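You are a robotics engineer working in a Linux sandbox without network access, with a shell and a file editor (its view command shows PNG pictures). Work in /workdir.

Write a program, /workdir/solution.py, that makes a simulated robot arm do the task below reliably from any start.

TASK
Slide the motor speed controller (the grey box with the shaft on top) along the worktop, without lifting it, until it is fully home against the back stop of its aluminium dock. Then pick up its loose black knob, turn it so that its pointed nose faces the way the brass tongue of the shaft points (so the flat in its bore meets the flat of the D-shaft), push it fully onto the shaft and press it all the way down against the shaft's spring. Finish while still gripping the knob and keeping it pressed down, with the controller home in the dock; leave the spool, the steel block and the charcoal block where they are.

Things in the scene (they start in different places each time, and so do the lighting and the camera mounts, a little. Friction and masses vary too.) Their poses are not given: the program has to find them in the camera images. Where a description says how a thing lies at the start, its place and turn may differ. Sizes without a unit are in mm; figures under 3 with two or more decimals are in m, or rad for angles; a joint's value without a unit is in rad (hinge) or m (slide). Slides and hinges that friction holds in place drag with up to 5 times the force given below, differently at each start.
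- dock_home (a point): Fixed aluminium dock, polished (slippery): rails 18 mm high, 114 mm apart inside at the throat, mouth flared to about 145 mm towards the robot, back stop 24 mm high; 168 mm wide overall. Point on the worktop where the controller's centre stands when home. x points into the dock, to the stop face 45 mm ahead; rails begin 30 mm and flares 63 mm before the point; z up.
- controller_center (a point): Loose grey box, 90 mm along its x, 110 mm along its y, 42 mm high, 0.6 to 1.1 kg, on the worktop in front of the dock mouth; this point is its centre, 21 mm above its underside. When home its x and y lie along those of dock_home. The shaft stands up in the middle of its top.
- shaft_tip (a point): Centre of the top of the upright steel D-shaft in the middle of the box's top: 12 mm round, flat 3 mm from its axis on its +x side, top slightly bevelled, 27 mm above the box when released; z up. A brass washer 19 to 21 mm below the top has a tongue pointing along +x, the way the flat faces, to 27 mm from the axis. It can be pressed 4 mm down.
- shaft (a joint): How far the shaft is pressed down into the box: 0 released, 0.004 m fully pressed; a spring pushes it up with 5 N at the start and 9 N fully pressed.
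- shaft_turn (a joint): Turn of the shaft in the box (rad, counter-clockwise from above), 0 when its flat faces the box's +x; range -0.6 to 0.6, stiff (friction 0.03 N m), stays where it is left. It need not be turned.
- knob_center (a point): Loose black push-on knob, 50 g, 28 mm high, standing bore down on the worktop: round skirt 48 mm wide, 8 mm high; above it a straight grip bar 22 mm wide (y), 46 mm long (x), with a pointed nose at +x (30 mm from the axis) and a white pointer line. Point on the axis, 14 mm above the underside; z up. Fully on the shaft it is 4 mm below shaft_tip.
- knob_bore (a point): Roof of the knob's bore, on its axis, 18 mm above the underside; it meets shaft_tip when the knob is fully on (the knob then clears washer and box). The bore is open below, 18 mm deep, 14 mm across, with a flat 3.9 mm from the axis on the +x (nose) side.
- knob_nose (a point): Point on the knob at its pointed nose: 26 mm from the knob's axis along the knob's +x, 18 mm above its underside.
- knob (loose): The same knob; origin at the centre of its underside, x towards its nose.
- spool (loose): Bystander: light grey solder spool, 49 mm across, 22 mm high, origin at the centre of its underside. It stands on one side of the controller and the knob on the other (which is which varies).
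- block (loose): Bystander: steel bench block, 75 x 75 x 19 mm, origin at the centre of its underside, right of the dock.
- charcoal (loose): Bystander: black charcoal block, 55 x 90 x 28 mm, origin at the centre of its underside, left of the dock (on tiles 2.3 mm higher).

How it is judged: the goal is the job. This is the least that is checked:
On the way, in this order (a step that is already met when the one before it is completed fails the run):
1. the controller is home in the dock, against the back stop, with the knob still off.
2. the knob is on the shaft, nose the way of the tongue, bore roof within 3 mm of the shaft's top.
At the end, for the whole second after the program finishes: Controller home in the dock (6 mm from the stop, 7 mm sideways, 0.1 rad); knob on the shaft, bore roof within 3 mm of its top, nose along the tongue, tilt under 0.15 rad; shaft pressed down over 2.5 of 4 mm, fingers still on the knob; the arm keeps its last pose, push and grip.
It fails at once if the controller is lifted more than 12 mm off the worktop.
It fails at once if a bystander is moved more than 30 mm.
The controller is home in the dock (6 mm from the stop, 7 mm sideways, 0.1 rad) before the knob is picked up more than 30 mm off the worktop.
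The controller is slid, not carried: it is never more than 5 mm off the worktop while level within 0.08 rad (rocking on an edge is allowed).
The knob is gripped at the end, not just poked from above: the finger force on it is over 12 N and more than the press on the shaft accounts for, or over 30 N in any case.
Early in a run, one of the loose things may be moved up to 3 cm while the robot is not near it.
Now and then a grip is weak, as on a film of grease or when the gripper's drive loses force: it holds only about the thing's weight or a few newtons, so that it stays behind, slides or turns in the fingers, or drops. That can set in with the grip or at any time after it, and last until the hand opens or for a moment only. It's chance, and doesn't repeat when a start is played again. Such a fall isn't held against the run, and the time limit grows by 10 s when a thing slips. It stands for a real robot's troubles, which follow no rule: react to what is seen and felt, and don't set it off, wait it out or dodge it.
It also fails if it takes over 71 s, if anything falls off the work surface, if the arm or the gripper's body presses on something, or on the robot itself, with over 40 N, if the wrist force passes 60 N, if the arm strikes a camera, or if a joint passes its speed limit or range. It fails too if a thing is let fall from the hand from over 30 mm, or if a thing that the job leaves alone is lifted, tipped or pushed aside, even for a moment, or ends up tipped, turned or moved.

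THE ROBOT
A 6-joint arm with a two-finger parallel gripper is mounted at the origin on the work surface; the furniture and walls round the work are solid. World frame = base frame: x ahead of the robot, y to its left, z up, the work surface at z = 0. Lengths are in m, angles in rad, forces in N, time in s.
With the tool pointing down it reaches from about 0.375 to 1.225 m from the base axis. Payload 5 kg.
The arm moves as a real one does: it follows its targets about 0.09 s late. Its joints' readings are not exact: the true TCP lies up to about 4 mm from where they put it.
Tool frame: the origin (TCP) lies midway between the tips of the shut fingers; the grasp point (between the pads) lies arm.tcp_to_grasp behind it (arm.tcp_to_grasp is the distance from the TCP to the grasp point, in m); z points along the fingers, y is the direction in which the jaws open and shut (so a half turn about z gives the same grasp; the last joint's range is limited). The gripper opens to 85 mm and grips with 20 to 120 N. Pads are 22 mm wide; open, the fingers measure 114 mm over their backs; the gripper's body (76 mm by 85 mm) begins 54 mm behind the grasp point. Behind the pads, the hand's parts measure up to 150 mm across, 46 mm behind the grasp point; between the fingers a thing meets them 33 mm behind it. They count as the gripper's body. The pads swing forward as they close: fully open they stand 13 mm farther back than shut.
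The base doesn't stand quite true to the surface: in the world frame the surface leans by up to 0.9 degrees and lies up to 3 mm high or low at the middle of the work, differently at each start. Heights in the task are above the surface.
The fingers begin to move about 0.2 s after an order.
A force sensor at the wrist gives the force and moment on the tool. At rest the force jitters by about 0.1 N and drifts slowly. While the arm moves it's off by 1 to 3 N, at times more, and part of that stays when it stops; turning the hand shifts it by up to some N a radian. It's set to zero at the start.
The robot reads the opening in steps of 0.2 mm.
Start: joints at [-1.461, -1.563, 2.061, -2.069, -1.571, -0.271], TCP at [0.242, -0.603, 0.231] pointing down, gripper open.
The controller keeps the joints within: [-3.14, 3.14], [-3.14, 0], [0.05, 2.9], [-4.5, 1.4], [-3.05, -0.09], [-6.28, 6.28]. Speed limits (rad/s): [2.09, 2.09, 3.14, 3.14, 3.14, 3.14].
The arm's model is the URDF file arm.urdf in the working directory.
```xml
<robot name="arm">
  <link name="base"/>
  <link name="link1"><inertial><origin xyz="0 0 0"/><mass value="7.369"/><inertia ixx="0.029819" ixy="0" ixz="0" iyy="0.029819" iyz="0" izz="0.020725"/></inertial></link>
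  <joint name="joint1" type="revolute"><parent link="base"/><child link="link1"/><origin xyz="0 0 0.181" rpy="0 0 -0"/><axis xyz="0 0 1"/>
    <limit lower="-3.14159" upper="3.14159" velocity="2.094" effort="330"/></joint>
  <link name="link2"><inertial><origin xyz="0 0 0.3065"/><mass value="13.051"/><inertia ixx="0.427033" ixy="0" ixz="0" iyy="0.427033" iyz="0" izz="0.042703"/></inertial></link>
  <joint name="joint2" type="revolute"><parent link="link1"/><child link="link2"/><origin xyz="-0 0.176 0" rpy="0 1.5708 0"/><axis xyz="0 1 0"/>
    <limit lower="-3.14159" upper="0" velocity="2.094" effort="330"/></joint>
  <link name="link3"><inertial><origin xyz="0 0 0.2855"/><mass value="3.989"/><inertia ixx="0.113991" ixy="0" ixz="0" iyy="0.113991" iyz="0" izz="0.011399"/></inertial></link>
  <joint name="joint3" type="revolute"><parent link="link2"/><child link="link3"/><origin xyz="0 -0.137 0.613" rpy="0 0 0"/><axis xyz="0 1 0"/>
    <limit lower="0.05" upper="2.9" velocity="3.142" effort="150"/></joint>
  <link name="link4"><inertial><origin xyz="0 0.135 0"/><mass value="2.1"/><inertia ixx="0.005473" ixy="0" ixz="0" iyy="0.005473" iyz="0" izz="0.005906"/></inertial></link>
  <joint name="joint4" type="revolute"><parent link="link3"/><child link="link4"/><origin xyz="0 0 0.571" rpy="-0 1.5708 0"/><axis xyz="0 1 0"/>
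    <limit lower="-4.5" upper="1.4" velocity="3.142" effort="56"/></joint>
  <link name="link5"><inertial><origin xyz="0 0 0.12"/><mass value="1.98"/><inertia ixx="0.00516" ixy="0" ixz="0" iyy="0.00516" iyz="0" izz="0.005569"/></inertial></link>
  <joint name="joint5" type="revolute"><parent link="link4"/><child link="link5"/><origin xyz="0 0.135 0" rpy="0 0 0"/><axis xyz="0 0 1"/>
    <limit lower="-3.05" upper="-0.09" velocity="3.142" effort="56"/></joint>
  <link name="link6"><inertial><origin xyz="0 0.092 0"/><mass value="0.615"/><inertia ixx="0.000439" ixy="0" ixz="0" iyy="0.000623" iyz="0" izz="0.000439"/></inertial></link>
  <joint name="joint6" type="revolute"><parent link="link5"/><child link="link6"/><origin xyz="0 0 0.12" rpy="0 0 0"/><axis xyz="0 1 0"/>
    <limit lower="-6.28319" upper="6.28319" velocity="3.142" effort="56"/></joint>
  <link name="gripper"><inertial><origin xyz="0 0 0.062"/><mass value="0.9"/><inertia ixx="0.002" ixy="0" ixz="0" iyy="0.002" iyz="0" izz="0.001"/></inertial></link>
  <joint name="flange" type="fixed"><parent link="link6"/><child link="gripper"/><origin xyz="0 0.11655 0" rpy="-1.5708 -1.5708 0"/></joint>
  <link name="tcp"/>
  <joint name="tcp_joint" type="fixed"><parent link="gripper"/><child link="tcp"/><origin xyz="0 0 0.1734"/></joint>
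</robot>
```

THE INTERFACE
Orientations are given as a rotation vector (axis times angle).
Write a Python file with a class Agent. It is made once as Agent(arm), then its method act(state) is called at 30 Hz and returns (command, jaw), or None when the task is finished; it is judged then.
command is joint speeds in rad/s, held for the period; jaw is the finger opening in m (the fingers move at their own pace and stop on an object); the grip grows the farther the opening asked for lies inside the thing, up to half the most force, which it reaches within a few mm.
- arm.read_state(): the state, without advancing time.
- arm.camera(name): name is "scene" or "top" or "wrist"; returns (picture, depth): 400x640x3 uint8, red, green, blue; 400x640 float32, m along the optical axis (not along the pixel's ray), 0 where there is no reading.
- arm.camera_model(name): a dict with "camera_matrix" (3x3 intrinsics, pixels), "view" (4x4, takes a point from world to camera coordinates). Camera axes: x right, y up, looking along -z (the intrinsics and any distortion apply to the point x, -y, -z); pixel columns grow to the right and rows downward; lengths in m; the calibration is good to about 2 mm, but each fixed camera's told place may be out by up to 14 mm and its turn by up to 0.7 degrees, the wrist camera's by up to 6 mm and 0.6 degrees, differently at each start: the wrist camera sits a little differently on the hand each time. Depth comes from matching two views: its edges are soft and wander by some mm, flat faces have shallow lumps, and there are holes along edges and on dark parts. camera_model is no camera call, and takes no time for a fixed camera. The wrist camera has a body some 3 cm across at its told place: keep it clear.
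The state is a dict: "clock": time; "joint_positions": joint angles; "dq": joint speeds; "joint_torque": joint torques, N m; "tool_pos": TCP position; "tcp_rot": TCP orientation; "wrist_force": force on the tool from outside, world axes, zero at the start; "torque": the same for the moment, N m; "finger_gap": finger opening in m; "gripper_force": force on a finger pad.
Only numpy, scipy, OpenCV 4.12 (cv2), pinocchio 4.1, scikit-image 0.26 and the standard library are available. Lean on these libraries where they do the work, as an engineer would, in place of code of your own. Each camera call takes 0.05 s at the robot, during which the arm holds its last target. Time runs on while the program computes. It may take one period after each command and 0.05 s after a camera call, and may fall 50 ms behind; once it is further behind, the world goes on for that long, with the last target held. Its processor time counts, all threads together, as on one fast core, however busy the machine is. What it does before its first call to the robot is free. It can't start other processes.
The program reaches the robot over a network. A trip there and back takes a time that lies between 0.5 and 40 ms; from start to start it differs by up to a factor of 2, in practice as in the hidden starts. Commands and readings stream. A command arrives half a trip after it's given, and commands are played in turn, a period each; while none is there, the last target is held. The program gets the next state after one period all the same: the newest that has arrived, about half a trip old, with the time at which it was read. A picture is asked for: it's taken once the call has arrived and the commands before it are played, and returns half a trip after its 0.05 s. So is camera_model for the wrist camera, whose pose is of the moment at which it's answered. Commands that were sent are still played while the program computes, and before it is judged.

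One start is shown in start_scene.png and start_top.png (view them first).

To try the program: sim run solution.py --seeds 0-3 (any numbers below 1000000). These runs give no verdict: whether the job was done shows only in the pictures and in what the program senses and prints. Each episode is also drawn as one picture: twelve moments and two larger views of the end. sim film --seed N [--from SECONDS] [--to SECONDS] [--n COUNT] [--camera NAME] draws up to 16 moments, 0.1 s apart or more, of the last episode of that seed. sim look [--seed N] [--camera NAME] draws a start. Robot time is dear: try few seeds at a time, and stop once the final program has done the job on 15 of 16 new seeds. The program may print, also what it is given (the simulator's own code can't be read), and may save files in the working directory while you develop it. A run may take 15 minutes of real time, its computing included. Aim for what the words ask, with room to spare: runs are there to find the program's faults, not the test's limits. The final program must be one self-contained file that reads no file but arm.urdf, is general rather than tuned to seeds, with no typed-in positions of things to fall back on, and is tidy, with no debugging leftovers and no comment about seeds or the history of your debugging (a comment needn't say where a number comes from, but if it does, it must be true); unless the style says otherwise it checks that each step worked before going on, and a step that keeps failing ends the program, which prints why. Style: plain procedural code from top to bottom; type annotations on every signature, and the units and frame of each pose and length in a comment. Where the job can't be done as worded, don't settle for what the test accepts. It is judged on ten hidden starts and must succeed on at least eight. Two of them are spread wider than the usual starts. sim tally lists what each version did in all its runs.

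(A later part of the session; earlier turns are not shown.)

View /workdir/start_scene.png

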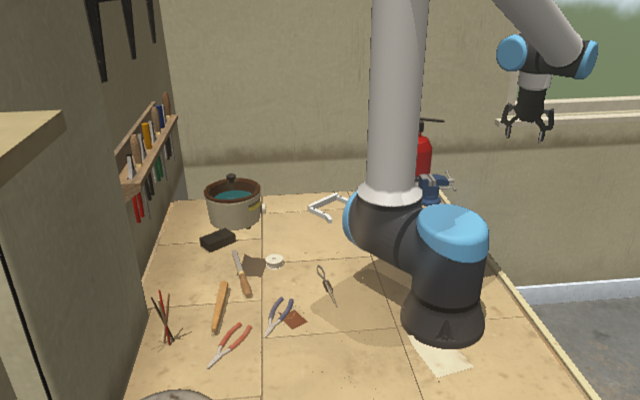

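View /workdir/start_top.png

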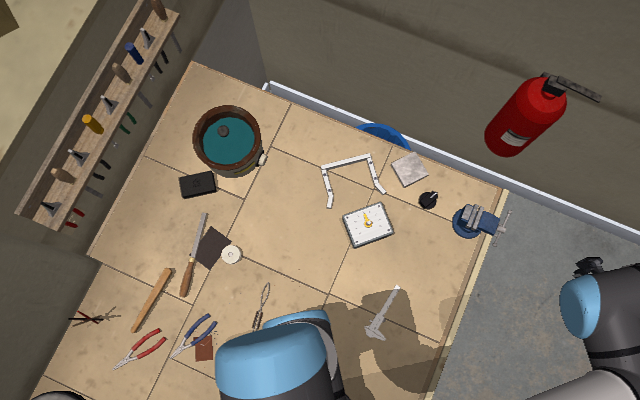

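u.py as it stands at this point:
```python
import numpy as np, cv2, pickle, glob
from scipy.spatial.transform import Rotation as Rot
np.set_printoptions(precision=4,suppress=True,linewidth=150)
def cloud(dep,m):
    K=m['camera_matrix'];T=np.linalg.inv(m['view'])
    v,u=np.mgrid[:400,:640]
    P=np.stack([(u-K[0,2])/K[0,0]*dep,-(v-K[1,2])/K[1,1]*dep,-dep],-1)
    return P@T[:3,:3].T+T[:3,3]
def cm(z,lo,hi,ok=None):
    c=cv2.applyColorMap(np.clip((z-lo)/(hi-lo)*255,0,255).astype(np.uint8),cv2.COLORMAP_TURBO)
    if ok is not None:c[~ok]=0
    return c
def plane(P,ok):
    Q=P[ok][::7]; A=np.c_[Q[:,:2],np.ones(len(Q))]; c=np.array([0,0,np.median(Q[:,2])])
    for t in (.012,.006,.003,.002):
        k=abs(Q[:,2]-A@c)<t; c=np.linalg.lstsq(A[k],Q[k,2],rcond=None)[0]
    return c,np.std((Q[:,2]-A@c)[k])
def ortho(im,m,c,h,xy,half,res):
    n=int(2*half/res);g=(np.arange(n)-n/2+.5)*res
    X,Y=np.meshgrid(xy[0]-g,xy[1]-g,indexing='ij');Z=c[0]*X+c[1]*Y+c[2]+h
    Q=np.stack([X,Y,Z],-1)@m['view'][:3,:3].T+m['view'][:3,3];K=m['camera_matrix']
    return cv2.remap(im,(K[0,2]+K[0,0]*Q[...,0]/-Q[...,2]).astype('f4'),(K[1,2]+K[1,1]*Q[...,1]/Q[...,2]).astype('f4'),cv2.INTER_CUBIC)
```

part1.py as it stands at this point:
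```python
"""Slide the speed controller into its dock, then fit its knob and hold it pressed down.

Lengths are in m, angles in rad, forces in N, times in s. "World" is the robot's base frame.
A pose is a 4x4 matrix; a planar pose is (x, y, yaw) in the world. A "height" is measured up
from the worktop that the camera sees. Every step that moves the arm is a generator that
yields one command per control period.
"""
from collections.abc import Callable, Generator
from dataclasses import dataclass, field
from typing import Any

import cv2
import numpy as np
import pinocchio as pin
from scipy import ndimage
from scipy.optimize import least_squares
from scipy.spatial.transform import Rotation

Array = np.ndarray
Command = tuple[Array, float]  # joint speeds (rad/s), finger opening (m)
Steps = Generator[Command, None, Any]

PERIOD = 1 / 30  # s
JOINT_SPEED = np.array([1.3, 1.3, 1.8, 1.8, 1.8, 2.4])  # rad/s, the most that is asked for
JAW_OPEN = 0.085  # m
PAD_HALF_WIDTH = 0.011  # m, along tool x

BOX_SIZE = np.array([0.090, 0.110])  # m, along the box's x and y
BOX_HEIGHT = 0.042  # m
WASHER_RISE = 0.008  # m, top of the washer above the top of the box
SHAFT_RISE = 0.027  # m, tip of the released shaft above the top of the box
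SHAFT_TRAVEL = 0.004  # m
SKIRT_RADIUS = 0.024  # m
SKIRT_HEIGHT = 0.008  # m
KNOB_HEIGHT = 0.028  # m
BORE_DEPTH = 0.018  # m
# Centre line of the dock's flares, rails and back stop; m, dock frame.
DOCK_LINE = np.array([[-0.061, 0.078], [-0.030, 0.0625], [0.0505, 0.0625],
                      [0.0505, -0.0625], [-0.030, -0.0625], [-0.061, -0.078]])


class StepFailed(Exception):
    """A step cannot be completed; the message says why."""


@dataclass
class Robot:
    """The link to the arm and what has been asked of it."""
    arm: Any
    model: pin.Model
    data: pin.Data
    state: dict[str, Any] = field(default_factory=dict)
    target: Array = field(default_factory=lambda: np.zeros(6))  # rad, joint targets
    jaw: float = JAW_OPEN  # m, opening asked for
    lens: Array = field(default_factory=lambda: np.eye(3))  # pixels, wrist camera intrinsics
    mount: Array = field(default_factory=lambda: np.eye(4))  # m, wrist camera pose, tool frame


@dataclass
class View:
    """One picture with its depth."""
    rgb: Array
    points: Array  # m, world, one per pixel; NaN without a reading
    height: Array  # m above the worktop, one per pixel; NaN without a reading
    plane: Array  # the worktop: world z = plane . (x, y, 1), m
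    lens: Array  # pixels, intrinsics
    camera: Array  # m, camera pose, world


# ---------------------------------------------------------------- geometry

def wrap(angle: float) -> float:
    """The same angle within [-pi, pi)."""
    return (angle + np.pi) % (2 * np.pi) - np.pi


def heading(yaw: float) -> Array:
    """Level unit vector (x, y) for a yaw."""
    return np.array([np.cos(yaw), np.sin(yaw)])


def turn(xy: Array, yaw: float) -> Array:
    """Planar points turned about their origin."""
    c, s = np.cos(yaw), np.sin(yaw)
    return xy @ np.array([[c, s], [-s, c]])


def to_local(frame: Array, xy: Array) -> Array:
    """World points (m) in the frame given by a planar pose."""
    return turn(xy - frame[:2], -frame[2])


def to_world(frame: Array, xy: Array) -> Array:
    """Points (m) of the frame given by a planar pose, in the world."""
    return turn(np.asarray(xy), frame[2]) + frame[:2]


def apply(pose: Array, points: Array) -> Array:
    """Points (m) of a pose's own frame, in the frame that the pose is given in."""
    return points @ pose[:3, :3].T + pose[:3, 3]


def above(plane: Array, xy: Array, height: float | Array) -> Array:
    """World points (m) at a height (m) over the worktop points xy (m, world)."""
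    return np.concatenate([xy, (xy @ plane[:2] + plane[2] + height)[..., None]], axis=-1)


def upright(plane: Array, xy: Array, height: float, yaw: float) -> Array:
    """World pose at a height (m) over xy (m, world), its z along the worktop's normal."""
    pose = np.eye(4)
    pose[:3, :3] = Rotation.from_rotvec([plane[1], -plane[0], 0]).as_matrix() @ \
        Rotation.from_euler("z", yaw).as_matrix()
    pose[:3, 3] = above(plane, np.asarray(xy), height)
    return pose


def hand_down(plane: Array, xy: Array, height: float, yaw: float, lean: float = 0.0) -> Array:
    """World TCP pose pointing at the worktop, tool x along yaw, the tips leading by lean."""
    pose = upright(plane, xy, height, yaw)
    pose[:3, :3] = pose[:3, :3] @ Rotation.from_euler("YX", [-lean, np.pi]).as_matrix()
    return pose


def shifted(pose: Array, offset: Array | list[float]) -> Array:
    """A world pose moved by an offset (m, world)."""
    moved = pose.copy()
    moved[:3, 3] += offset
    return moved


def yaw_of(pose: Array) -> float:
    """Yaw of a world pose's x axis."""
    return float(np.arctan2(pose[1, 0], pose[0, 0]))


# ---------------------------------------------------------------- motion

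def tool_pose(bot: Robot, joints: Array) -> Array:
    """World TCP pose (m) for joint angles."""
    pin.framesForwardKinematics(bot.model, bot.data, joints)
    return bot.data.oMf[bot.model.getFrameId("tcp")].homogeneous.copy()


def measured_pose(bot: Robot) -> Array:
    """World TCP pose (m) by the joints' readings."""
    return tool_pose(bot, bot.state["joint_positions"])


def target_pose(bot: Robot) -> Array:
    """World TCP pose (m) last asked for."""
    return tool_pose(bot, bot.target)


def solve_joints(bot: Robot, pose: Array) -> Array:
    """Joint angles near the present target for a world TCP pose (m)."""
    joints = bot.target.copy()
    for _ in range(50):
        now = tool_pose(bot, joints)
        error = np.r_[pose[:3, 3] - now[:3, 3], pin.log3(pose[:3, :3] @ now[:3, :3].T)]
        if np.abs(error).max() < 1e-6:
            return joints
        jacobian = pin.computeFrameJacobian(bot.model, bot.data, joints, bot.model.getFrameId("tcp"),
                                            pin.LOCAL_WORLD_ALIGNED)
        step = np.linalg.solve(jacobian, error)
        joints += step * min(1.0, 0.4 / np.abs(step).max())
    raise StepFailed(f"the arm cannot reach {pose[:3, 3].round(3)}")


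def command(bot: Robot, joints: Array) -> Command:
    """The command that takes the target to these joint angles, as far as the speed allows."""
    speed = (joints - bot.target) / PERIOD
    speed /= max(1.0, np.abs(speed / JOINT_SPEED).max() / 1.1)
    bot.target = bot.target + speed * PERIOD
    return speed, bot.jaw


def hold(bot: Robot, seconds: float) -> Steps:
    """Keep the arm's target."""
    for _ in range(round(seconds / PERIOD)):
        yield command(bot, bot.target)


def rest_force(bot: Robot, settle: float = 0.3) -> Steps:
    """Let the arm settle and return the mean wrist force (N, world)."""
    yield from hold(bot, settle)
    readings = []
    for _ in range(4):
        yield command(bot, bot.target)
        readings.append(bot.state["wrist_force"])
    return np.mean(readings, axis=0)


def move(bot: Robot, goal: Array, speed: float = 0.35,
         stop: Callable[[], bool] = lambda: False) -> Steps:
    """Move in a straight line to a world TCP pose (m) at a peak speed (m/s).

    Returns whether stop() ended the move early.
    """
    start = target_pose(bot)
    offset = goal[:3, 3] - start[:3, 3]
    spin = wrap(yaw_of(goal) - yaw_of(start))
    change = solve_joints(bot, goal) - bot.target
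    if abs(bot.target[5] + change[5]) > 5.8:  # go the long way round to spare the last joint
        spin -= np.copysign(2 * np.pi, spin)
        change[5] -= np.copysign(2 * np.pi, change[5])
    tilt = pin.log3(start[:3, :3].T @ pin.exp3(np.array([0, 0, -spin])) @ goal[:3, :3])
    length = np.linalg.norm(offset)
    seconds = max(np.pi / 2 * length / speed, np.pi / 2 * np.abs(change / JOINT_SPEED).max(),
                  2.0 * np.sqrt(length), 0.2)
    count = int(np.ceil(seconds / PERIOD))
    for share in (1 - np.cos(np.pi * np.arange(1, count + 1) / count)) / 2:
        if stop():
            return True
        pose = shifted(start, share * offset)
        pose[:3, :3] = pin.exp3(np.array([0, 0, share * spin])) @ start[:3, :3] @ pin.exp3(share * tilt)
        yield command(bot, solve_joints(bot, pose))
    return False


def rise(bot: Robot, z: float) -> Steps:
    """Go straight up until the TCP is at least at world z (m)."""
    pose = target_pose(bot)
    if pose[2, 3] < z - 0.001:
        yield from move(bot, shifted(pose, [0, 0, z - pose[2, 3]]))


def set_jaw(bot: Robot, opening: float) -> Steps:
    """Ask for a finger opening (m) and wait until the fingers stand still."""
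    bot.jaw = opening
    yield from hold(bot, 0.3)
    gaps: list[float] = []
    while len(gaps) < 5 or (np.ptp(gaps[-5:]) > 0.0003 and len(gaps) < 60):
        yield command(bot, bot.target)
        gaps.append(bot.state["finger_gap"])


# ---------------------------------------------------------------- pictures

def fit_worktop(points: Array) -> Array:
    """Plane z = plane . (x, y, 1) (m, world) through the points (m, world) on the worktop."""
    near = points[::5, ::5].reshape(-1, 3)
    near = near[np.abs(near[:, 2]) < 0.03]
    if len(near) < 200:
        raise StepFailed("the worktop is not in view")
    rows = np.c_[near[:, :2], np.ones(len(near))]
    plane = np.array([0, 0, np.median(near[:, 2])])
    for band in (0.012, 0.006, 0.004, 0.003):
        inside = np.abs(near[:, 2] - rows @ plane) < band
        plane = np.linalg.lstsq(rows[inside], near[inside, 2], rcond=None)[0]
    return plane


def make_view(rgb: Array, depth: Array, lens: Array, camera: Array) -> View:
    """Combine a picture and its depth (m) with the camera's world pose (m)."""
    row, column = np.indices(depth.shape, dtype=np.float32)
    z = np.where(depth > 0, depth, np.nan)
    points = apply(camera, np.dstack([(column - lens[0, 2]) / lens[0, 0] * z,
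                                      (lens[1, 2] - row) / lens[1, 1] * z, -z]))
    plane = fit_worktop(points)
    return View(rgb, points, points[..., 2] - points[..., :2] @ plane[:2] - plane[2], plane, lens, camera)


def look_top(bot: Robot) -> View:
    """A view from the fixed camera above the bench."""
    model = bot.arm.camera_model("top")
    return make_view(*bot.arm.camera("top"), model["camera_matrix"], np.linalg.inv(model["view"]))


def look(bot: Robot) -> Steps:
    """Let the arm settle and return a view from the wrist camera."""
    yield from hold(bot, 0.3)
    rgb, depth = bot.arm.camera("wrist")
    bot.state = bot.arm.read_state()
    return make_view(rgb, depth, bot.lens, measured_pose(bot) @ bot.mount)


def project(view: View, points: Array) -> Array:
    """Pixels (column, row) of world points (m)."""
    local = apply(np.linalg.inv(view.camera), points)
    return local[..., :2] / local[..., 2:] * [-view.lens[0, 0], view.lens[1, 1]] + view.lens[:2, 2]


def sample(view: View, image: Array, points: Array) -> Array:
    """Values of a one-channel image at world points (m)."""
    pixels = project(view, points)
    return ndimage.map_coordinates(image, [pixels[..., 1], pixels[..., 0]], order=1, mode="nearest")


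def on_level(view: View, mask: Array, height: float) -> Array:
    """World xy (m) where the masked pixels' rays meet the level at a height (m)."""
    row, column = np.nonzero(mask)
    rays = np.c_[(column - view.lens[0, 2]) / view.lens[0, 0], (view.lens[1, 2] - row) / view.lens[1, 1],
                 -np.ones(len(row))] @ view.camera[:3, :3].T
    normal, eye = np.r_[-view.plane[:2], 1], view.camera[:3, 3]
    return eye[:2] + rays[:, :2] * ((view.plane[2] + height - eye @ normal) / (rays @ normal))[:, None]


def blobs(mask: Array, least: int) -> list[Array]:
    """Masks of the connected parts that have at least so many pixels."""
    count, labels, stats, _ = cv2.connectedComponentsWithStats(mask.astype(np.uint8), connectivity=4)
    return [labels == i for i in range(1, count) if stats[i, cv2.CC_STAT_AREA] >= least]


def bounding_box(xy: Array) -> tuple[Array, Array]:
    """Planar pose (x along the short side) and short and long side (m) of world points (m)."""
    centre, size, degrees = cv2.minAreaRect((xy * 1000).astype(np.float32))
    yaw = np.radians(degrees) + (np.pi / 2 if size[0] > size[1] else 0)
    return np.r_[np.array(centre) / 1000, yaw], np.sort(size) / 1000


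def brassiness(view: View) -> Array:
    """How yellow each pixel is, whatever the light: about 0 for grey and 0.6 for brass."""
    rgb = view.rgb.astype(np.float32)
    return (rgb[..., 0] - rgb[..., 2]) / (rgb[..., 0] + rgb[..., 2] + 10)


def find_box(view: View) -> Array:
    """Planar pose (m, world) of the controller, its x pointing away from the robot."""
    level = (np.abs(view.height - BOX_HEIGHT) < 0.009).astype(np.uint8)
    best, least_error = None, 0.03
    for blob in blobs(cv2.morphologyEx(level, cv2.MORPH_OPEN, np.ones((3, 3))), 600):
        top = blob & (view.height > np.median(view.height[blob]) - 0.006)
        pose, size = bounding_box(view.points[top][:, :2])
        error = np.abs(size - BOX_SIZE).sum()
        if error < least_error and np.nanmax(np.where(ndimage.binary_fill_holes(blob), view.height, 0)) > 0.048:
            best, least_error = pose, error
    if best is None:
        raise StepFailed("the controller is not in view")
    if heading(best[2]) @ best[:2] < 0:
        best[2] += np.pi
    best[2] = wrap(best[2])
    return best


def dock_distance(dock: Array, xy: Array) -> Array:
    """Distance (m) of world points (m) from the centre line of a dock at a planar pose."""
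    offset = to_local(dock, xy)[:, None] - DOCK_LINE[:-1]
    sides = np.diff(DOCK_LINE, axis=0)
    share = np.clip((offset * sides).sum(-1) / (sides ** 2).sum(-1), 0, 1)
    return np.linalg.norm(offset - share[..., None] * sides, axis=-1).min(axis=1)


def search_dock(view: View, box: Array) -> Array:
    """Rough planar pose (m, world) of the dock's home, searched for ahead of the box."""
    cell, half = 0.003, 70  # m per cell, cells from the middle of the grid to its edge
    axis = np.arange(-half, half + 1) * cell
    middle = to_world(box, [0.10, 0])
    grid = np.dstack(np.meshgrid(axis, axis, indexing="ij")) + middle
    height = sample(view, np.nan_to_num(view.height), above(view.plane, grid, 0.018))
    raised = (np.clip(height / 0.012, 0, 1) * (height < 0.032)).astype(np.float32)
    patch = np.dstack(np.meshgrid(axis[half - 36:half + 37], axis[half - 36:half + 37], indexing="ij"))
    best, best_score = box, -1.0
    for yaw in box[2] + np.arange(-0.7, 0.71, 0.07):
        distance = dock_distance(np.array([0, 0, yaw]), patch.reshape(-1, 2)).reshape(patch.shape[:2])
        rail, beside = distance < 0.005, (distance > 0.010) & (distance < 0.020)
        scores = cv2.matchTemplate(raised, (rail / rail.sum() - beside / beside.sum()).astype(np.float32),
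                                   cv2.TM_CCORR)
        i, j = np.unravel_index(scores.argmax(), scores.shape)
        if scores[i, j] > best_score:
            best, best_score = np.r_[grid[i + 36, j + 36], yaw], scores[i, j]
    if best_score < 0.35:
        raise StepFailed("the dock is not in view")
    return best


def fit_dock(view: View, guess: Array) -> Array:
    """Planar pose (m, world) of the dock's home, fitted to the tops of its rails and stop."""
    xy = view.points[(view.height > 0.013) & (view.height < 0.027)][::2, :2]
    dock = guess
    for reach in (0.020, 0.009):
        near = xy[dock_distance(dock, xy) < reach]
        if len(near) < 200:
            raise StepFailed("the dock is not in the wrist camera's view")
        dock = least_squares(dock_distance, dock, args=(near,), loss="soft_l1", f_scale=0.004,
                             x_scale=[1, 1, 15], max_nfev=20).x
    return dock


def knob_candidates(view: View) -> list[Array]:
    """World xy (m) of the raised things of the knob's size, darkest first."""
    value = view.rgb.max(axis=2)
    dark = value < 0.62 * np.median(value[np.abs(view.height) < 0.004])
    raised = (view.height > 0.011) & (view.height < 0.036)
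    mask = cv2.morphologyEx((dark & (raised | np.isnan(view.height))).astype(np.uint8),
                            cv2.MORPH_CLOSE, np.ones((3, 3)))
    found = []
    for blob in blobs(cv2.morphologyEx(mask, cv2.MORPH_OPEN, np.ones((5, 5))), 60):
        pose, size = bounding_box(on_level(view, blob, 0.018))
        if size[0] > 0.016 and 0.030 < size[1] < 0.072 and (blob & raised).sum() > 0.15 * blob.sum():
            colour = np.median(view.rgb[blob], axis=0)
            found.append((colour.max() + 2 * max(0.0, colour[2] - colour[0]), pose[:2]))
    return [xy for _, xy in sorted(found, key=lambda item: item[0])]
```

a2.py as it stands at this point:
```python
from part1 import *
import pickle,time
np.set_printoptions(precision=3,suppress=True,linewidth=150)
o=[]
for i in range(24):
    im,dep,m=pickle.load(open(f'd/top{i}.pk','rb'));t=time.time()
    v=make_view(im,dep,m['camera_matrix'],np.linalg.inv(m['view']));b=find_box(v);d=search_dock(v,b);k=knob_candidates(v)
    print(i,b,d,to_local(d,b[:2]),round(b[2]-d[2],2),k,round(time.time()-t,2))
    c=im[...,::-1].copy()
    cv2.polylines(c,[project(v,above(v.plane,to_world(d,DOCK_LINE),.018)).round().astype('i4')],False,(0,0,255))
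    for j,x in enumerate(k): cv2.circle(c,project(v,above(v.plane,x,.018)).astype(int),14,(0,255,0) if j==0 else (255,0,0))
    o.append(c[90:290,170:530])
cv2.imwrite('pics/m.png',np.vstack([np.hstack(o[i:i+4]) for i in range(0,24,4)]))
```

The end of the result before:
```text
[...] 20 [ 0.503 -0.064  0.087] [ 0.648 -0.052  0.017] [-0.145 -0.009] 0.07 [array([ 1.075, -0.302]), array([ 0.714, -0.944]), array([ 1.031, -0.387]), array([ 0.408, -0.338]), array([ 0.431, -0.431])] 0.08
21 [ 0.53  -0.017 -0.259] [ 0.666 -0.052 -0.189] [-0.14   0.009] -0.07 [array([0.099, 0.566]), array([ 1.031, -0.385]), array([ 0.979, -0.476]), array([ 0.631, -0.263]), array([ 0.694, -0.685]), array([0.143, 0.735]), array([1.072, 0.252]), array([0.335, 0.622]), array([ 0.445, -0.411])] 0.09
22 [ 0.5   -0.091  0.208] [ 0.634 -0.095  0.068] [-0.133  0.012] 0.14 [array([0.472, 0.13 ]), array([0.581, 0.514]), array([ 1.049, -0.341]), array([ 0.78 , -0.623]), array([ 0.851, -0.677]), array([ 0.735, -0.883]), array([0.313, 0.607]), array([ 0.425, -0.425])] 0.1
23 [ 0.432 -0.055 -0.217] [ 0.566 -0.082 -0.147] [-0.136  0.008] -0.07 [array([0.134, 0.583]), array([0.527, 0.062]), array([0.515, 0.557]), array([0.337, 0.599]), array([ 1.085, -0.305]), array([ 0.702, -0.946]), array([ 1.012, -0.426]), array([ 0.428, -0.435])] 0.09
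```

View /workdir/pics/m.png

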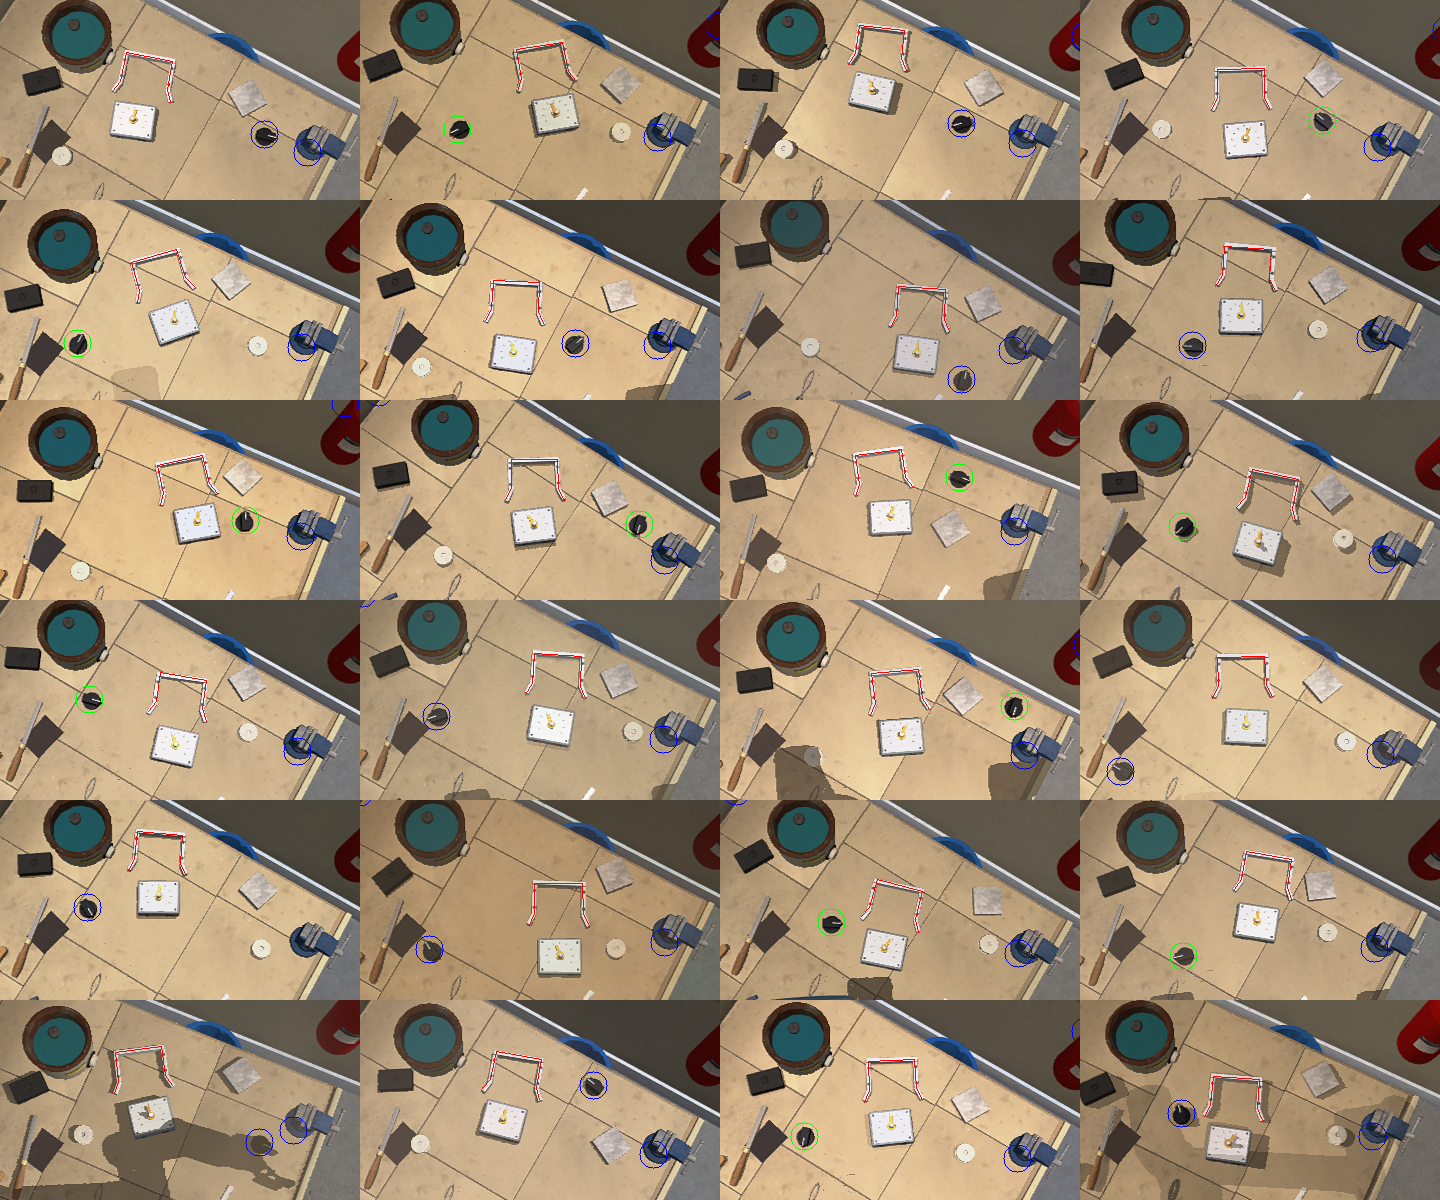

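```bash
cd /workdir; python3 - <<'E'
s=open('part1.py').read()
s=s.replace('''        if size[0] > 0.016 and 0.030 < size[1] < 0.072 and (blob & raised).sum() > 0.15 * blob.sum():
''','''        ring = pose[:2] + 0.045 * heading(np.linspace(0, 2 * np.pi, 36)).T
        on_worktop = np.mean(np.abs(sample(view, view.height, above(view.plane, ring, 0))) < 0.008) > 0.4
        if on_worktop and size[0] > 0.016 and 0.030 < size[1] < 0.072 and raised[blob].mean() > 0.15:
''')
open('part1.py','w').write(s)
E
python3 a2.py | cut -c1-3,60-
cat > tmp2.py <<'E'

def run(bot):
    top=look_top(bot); box=find_box(top); dock=search_dock(top,box); k=knob_candidates(top)[0]
    mid=(box[:2]+dock[:2])/2
    yield from move(bot,hand_down(top.plane,mid+0.01*heading(dock[2]),.17,dock[2]),.7)
    v=yield from look(bot)
    P=apply(np.linalg.inv(measured_pose(bot)),v.points.reshape(-1,3))
    P=P[(abs(P[:,0])<.025)&(abs(P[:,1])<.06)&(P[:,2]>-.044)&(P[:,2]<-.024)]
    off=np.array([np.percentile(P[:,0],90)-.011,(np.percentile(P[P[:,1]>0,1],15)+np.percentile(P[P[:,1]<0,1],85))/2,0]);print('off',off)
    bot.mount[:3,3]-=off
    v=yield from look(bot)
    box=find_box(v);dock=fit_dock(v,dock);pl=v.plane;print(box,dock,to_local(dock,box[:2]))
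    bot.jaw=.05
    pp=lambda b,back,h:hand_down(pl,to_world(b,[-.045-.011-back,0]),h,b[2],.05)
    yield from move(bot,pp(box,.012,.075))
    yield from move(bot,pp(box,.012,.014),.15)
    f0=yield from rest_force(bot)
    l=to_local(dock,box[:2]);x=l[0]-.012
    while x<.01:
        x+=PERIOD*(.035 if x<-.006 else .006)
        s=np.clip((-.085-x)/(-.085-l[0]),0,1)
        yield command(bot,solve_joints(bot,pp(np.r_[to_world(dock,[x,l[1]*s]),dock[2]+s*wrap(box[2]-dock[2])],0,.014)))
        f=turn((bot.state['wrist_force']-f0)[:2],-dock[2])
        TR.append(('push',bot.state['clock'],x*1e3,(to_local(dock,measured_pose(bot)[:2,3])[0]+.056)*1e3,*f,(bot.state['wrist_force']-f0)[2]))
        if f[0]<-18:break
    for i in range(10):
        yield from hold(bot,PERIOD)
        f=turn((bot.state['wrist_force']-f0)[:2],-dock[2])
        TR.append(('push',bot.state['clock'],x*1e3,(to_local(dock,measured_pose(bot)[:2,3])[0]+.056)*1e3,*f,(bot.state['wrist_force']-f0)[2]))
    yield from move(bot,pp(dock,.008,.014))
    bot.jaw=.085
    yield from move(bot,pp(dock,.008,.11))
    yield from move(bot,hand_down(pl,dock[:2]-.02*heading(dock[2]),.11,dock[2]))
    v=yield from look(bot)
    box=find_box(v);print(box,to_local(dock,box[:2]),fit_dock(v,dock))
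    yield from move(bot,hand_down(pl,k-.04*heading(dock[2]),.10,dock[2]))
    v=yield from look(bot)
    m=(abs(v.height-.027)<.004)&(np.linalg.norm(v.points[...,:2]-k,axis=2)<.055)
    b=max(blobs(cv2.morphologyEx(m.astype('u1'),cv2.MORPH_CLOSE,np.ones((5,5))),50),key=np.sum)
    xy=on_level(v,b,.027);kp,sz=bounding_box(xy);kp[2]+=np.pi/2
    val=v.rgb.min(2)*ndimage.binary_erosion(b);w=on_level(v,val>=np.sort(val.ravel())[-15],.027).mean(0)
    if (w-kp[:2])@heading(kp[2])<0:kp[2]+=np.pi
    kp[:2]-=.003*heading(kp[2]);print(kp,sz)
    bot.jaw=.045
    yield from move(bot,hand_down(v.plane,kp[:2],.06,kp[2]))
    yield from look(bot)
    yield from move(bot,hand_down(v.plane,kp[:2],.02,kp[2]),.1)
    f0=yield from rest_force(bot)
    bot.jaw=.034;yield from hold(bot,.4)
    h=.02
    while h>0:
        h-=PERIOD*.008
        yield command(bot,solve_joints(bot,hand_down(v.plane,kp[:2],h,kp[2])))
        f=bot.state['wrist_force']-f0;TR.append(('touch',bot.state['clock'],h*1e3,*f))
        if f[2]>4:break
    for i in range(6):
        yield from hold(bot,PERIOD);f=bot.state['wrist_force']-f0;TR.append(('touch',bot.state['clock'],h*1e3,*f))
    yield from move(bot,hand_down(v.plane,kp[:2],h+.002,kp[2]))
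    yield from set_jaw(bot,0);print(bot.state)
    yield from look(bot)
    yield from rise(bot,.04)
    yield from look(bot)
    yield from rise(bot,.092)
    for back in (.045,.03):
        yield from move(bot,hand_down(pl,box[:2]-back*heading(dock[2]),.088,dock[2]))
        yield from look(bot)

class Agent:
    def __init__(self, arm):
        model=pin.buildModelFromUrdf('arm.urdf')
        self.bot=Robot(arm,model,model.createData());self.steps=None
    def act(self,state):
        bot=self.bot;bot.state=state
        if self.steps is None:
            bot.target=state['joint_positions'].copy();m=bot.arm.camera_model('wrist');bot.lens=m['camera_matrix']
            bot.mount=np.linalg.inv(measured_pose(bot))@np.linalg.inv(m['view']);self.steps=run(bot)
        return next(self.steps,None)
E
cat > hook.py <<'E'

import pickle as _pk, traceback as _tb
np.set_printoptions(precision=4,suppress=True,linewidth=170)
TR=[];_V=[];_S=[]
_mv=make_view
def make_view(rgb,depth,lens,camera):
    b=_B[0];_V.append((rgb,depth,lens,camera,measured_pose(b),b.state['clock'],b.state['finger_gap']))
    return _mv(rgb,depth,lens,camera)
_A=Agent;_B=[]
class Agent(_A):
    def act(self,state):
        if not _B:_B.append(self.bot)
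        _S.append((state,self.bot.target.copy(),self.bot.jaw))
        try:r=_A.act(self,state)
        except Exception: print(_tb.format_exc());r=None
        if r is None:_pk.dump((_V,_S,TR),open('/workdir/d/last_SEED.pkl','wb'))
        return r
E
cat > dev.sh <<'E'
#!/bin/bash
# dev.sh "files" seeds...
f=$1; shift
for s in "$@"; do cat $f hook.py | sed "s/last_SEED/r$s/" > dev_$s.py; sim run dev_$s.py --seeds $s-$s | grep -v '^1 run'; rm dev_$s.py; done
E
chmod +x dev.sh; ./dev.sh "part1.py tmp2.py" 6 20 11
python3 -c "
from u import *
V,S,TR=pickle.load(open('d/r6.pkl','rb'))
p=[t[1:] for t in TR if t[0]=='push'];print(np.array(p[:-30:5]+p[-30:]).round(2));print(np.array([t[1:] for t in TR if t[0]=='touch'][-16:]).round(2))
o=[]
for s in (6,20,11):
  V,S,TR=pickle.load(open(f'd/r{s}.pkl','rb'))
  o.append(np.hstack([cv2.resize(v[0][130:330,240:460,::-1],None,fx=1.5,fy=1.5) for v in V[4:9]]))
  o.append(np.hstack([cv2.resize(cm(cloud(v[1],dict(camera_matrix=v[2],view=np.linalg.inv(v[3])))[...,2],-.005,.11,v[1]>0)[130:330,240:460],None,fx=1.5,fy=1.5) for v in V[4:9]]))
cv2.imwrite('pics/m.png',np.vstack(o))"
```

View /workdir/pics/m.png

```text
0 [008] 0.07 [array([0.085, 0.553]), array([ 0.482, -0.321]), array([0.353, 0.605]), array([ 0.433, -0.427])] 0.09
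1 [006] -0.0 [array([0.458, 0.104]), array([0.755, 0.434]), array([ 0.427, -0.408])] 0.08
2 [009] -0.14 [array([0.121, 0.571]), array([ 0.069, -0.065]), array([ 0.491, -0.272]), array([0.262, 0.657]), array([ 0.219, -0.052]), array([ 0.436, -0.428])] 0.09
3 [011] -0.0 [array([ 0.502, -0.283]), array([ 0.434, -0.425])] 0.08
4 [002] -0.0 [array([0.472, 0.148]), array([0.644, 0.483]), array([0.319, 0.616]), array([ 0.419, -0.422])] 0.08
5 [   ] -0.14 [array([0.09 , 0.557]), array([ 0.442, -0.209]), array([0.724, 0.444]), array([0.214, 0.68 ]), array([ 0.429, -0.425])] 0.09
6 [009] -0.0 [array([ 0.352, -0.294]), array([ 0.437, -0.425])] 0.09
7 [008] 0.07 [array([ 0.062, -0.075]), array([0.313, 0.559]), array([0.597, 0.517]), array([0.434, 0.036]), array([0.269, 0.644]), array([ 0.448, -0.423])] 0.09
8 [002] -0.07 [array([ 0.487, -0.299]), array([ 0.43 , -0.434])] 0.08
9 [005] 0.07 [array([ 0.529, -0.356]), array([0.852, 0.369]), array([ 0.44 , -0.424])] 0.08
10 .006] -0.14 [array([ 0.59 , -0.304]), array([0.969, 0.304]), array([0.323, 0.614]), array([ 0.427, -0.426])] 0.08
11 .006] -0.07 [array([0.491, 0.089]), array([ 0.415, -0.424])] 0.08
12 .003] -0.07 [array([0.564, 0.126]), array([ 0.428, -0.424])] 0.09
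13 .009] -0.07 [array([0.104, 0.562]), array([0.513, 0.169]), array([0.86 , 0.372]), array([0.723, 0.459]), array([ 0.44 , -0.412])] 0.09
14 .007] -0.07 [array([ 0.558, -0.397]), array([0.732, 0.451]), array([0.668, 0.488]), array([0.209, 0.691]), array([ 0.431, -0.416])] 0.08
15 .005] -0.07 [array([0.359, 0.242]), array([ 0.437, -0.413])] 0.08
16 .006] 0.07 [array([0.065, 0.538]), array([0.52 , 0.125]), array([0.883, 0.336])] 0.08
17 .002] -0.0 [array([0.06, 0.56]), array([0.842, 0.374]), array([0.408, 0.18 ]), array([ 0.414, -0.42 ])] 0.08
18 .002] 0.07 [array([0.496, 0.083]), array([0.856, 0.374]), array([ 0.441, -0.407])] 0.08
19 .005] -0.0 [array([0.426, 0.094]), array([0.713, 0.469]), array([0.58 , 0.547]), array([ 0.447, -0.403])] 0.08
20 .009] 0.07 [array([ 0.408, -0.338]), array([ 0.431, -0.431])] 0.08
21 .009] -0.07 [array([0.099, 0.566]), array([ 0.631, -0.263]), array([0.335, 0.622]), array([ 0.445, -0.411])] 0.08
22 .012] 0.14 [array([0.472, 0.13 ]), array([ 0.425, -0.425])] 0.09
23 .008] -0.07 [array([0.134, 0.583]), array([0.527, 0.062]), array([ 0.428, -0.435])] 0.08
seed 6: ran (23.16 s, 0.2 s of it while the program computed)
  peaks (forces smoothed over 0.04 s; joint_speed as a share of its limit): {'wrist_N': 35.88, 'joint_speed': 0.44}
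  printed:
    off [0.0007 0.0012 0.    ]
    [ 0.4132 -0.1692 -0.0773] [ 0.5417 -0.1772 -0.0464] [-0.1287  0.002 ]
    [ 0.5407 -0.1767 -0.0357] [-0.0011  0.0004] [ 0.5416 -0.1777 -0.0447]
    [ 0.3748 -0.2964  6.0944] [0.0215 0.0493]
    {'clock': 18.4583, 'joint_positions': array([-1.0374, -1.5096,  2.5456, -2.5986, -1.5774, -0.8487]), 'dq': array([ 0.0002, -0.0009,  0.0008, -0.0002,  0.0005,  0.0003]), 'joint_torque': array([ -0.1932, -28.8346, -24.4046,  -3.5735,  -0.0392,   0.0002]), 'tool_pos': array([ 0.375 , -0.2967,  0.0107]), 'tcp_rot': array([-3.1249,  0.2958,  0.016 ]), 'wrist_force': array([-3.3288,  0.0999,  4.7544]), 'torque': array([ 0.0392,  0.0586, -0.095 ]), 'gripper_force': 59.44798534037545, 'finger_gap': 0.020724}
seed 6 drawn, picture: /workdir/pics/film_27_6.png
seed 20: stopped at 15.68 s: the force at the wrist passed 60 N (15.68 s, 0.17 s of it while the program computed)
  peaks (forces smoothed over 0.04 s; joint_speed as a share of its limit): {'wrist_N': 80.25, 'joint_speed': 0.66}
  printed:
    off [ 0.0009 -0.0003  0.    ]
    [ 0.513  -0.0522  0.124 ] [ 0.6522 -0.0415  0.018 ] [-0.1393 -0.0082]
    [ 0.6506 -0.041   0.0078] [-0.0015  0.0005] [ 0.6522 -0.0418  0.0157]
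    [0.311  0.5434 5.545 ] [0.0092 0.0123]
seed 20 drawn, picture: /workdir/pics/film_28_20.png
seed 11: ran (25.07 s, 0.18 s of it while the program computed)
  peaks (forces smoothed over 0.04 s; joint_speed as a share of its limit): {'wrist_N': 35.67, 'joint_speed': 0.75}
  printed:
    off [-0.0036  0.0007  0.    ]
    [ 0.4698 -0.1066 -0.2682] [ 0.6061 -0.1404 -0.1829] [-0.1401  0.0084]
    [ 0.6064 -0.1397 -0.1812] [0.0002 0.0007] [ 0.6069 -0.1408 -0.1854]
    [0.5034 0.1116 2.3858] [0.0212 0.0487]
    {'clock': 19.775, 'joint_positions': array([-0.1192, -1.4377,  2.4903, -2.6326, -1.5824, -2.505 ]), 'dq': array([ 0.0001, -0.0015, -0.0008,  0.0002, -0.0027,  0.0001]), 'joint_torque': array([  0.2023, -35.662 , -23.4494,  -3.6117,  -0.1134,   0.007 ]), 'tool_pos': array([0.5036, 0.1116, 0.0037]), 'tcp_rot': array([ 1.1548,  2.909 , -0.0139]), 'wrist_force': array([-0.6627,  3.1604,  5.1252]), 'torque': array([ 0.1216,  0.1144, -0.0241]), 'gripper_force': 59.307284988462925, 'finger_gap': 0.020724}
seed 11 drawn, picture: /workdir/pics/film_29_11.png
[[   4.34 -139.58 -140.68   -0.15   -0.05    0.02]
 [   4.51 -133.74 -136.78   -0.34   -0.44    0.2 ]
 [   4.68 -127.91 -130.98   -0.08   -0.17    0.43]
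 [   4.84 -122.08 -125.27   -1.99   -0.01    0.93]
 [   5.01 -116.24 -119.43   -1.85    0.2     0.55]
 [   5.18 -110.41 -113.63   -1.92   -0.35   -0.02]
 [   5.34 -104.58 -107.8    -1.85    0.16   -1.1 ]
 [   5.51  -98.74 -101.99   -1.8    -0.23   -0.09]
 [   5.68  -92.91  -96.2    -1.49    0.38   -0.6 ]
 [   5.84  -87.08  -90.37   -2.06   -0.19   -1.44]
 [   6.01  -81.24  -84.54   -1.87   -0.08   -1.9 ]
 [   6.18  -75.41  -78.72   -1.64   -0.16   -1.79]
 [   6.34  -69.58  -72.89   -2.1     0.25   -1.28]
 [   6.51  -63.74  -67.07   -1.77    0.26   -2.02]
 [   6.68  -57.91  -61.21   -1.78   -0.17   -1.83]
 [   6.84  -52.08  -55.41   -1.48   -0.22   -1.51]
 [   7.01  -46.24  -49.6    -2.3    -0.01   -1.44]
 [   7.18  -40.41  -43.73   -1.79   -0.53   -1.27]
 [   7.34  -34.58  -37.89   -1.69   -0.36   -1.25]
 [   7.51  -28.74  -32.07   -1.9    -0.43   -2.04]
 [   7.68  -22.91  -26.23   -1.3    -0.17   -1.99]
 [   7.84  -17.08  -20.38   -1.87   -0.07   -1.54]
 [   8.01  -11.24  -14.61   -1.65   -0.42   -1.99]
 [   8.18   -5.41   -8.74   -1.49   -0.31   -1.47]
 [   8.34   -4.41   -5.19   -2.08   -0.22   -1.31]
 [   8.51   -3.41   -4.15   -2.06   -0.16   -1.27]
 [   8.54   -3.21   -3.96   -1.71   -0.18   -1.08]
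 [   8.57   -3.01   -3.76   -1.92    0.09   -1.21]
 [   8.61   -2.81   -3.6    -1.87   -0.06   -1.37]
 [   8.64   -2.61   -3.39   -1.99   -0.11   -1.03]
 [   8.68   -2.41   -3.16   -1.66   -0.12   -1.33]
 [   8.71   -2.21   -2.99   -1.75   -0.07   -0.69]
 [   8.74   -2.01   -2.76   -1.95    0.21   -1.11]
 [   8.78   -1.81   -2.6    -1.86   -0.32   -0.79]
 [   8.81   -1.61   -2.36   -2.03   -0.07   -1.39]
 [   8.84   -1.41   -2.17   -1.84   -0.22   -1.08]
 [   8.88   -1.21   -1.92   -2.02   -0.06   -1.23]
 [   8.91   -1.01   -1.78   -1.87   -0.45   -1.23]
 [   8.94   -0.81   -1.56   -1.73   -0.37   -1.54]
 [   8.98   -0.61   -1.38   -1.77   -0.02   -1.36]
 [   9.01   -0.41   -1.17   -1.99   -0.35   -1.08]
 [   9.04   -0.21   -1.05   -5.18   -1.1    -0.01]
 [   9.07   -0.01   -0.97   -8.55   -1.25    3.14]
 [   9.11    0.19   -0.9   -12.6    -0.8     6.55]
 [   9.14    0.39   -0.81  -16.35   -0.94   10.89]
 [   9.18    0.59   -0.76  -20.19   -0.81   14.6 ]
 [   9.21    0.59   -0.71  -24.46   -0.61   18.88]
 [   9.24    0.59   -0.7   -26.97   -0.13   21.66]
 [   9.28    0.59   -0.69  -27.63   -0.28   22.92]
 [   9.31    0.59   -0.67  -28.16   -0.34   23.2 ]
 [   9.34    0.59   -0.66  -27.9    -0.49   22.58]
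 [   9.38    0.59   -0.67  -27.63   -0.38   22.78]
 [   9.41    0.59   -0.62  -27.48   -0.38   22.71]
 [   9.44    0.59   -0.66  -27.54   -0.39   22.4 ]
 [   9.48    0.59   -0.65  -27.73   -0.37   22.33]
 [   9.51    0.59   -0.69  -27.51   -0.48   22.37]]
[[17.29  2.13 -0.62  0.19 -0.34]
 [17.32  1.87 -0.29  0.16 -0.35]
 [17.36  1.6  -0.36  0.06  0.1 ]
 [17.39  1.33 -0.04  0.43 -0.22]
 [17.42  1.07 -0.06  0.21 -0.18]
 [17.46  0.8   0.12 -0.1  -0.12]
 [17.49  0.53  0.52  0.09 -0.21]
 [17.52  0.27  0.15 -0.12 -0.4 ]
 [17.56  0.    0.23 -0.01 -0.38]
 [17.59 -0.27 -1.77  2.77 12.36]
 [17.62 -0.27 -3.    4.58 19.36]
 [17.66 -0.27 -3.64  5.12 23.03]
 [17.69 -0.27 -3.95  5.43 23.69]
 [17.73 -0.27 -3.45  5.2  23.46]
 [17.76 -0.27 -3.62  5.28 23.39]
 [17.79 -0.27 -3.68  5.14 23.18]]
Traceback (most recent call last):
  File "<string>", line 7, in <module>
    V,S,TR=pickle.load(open(f'd/r{s}.pkl','rb'))
                       ~~~~^^^^^^^^^^^^^^^^^^^^
FileNotFoundError: [Errno 2] No such file or directory: 'd/r20.pkl'
```

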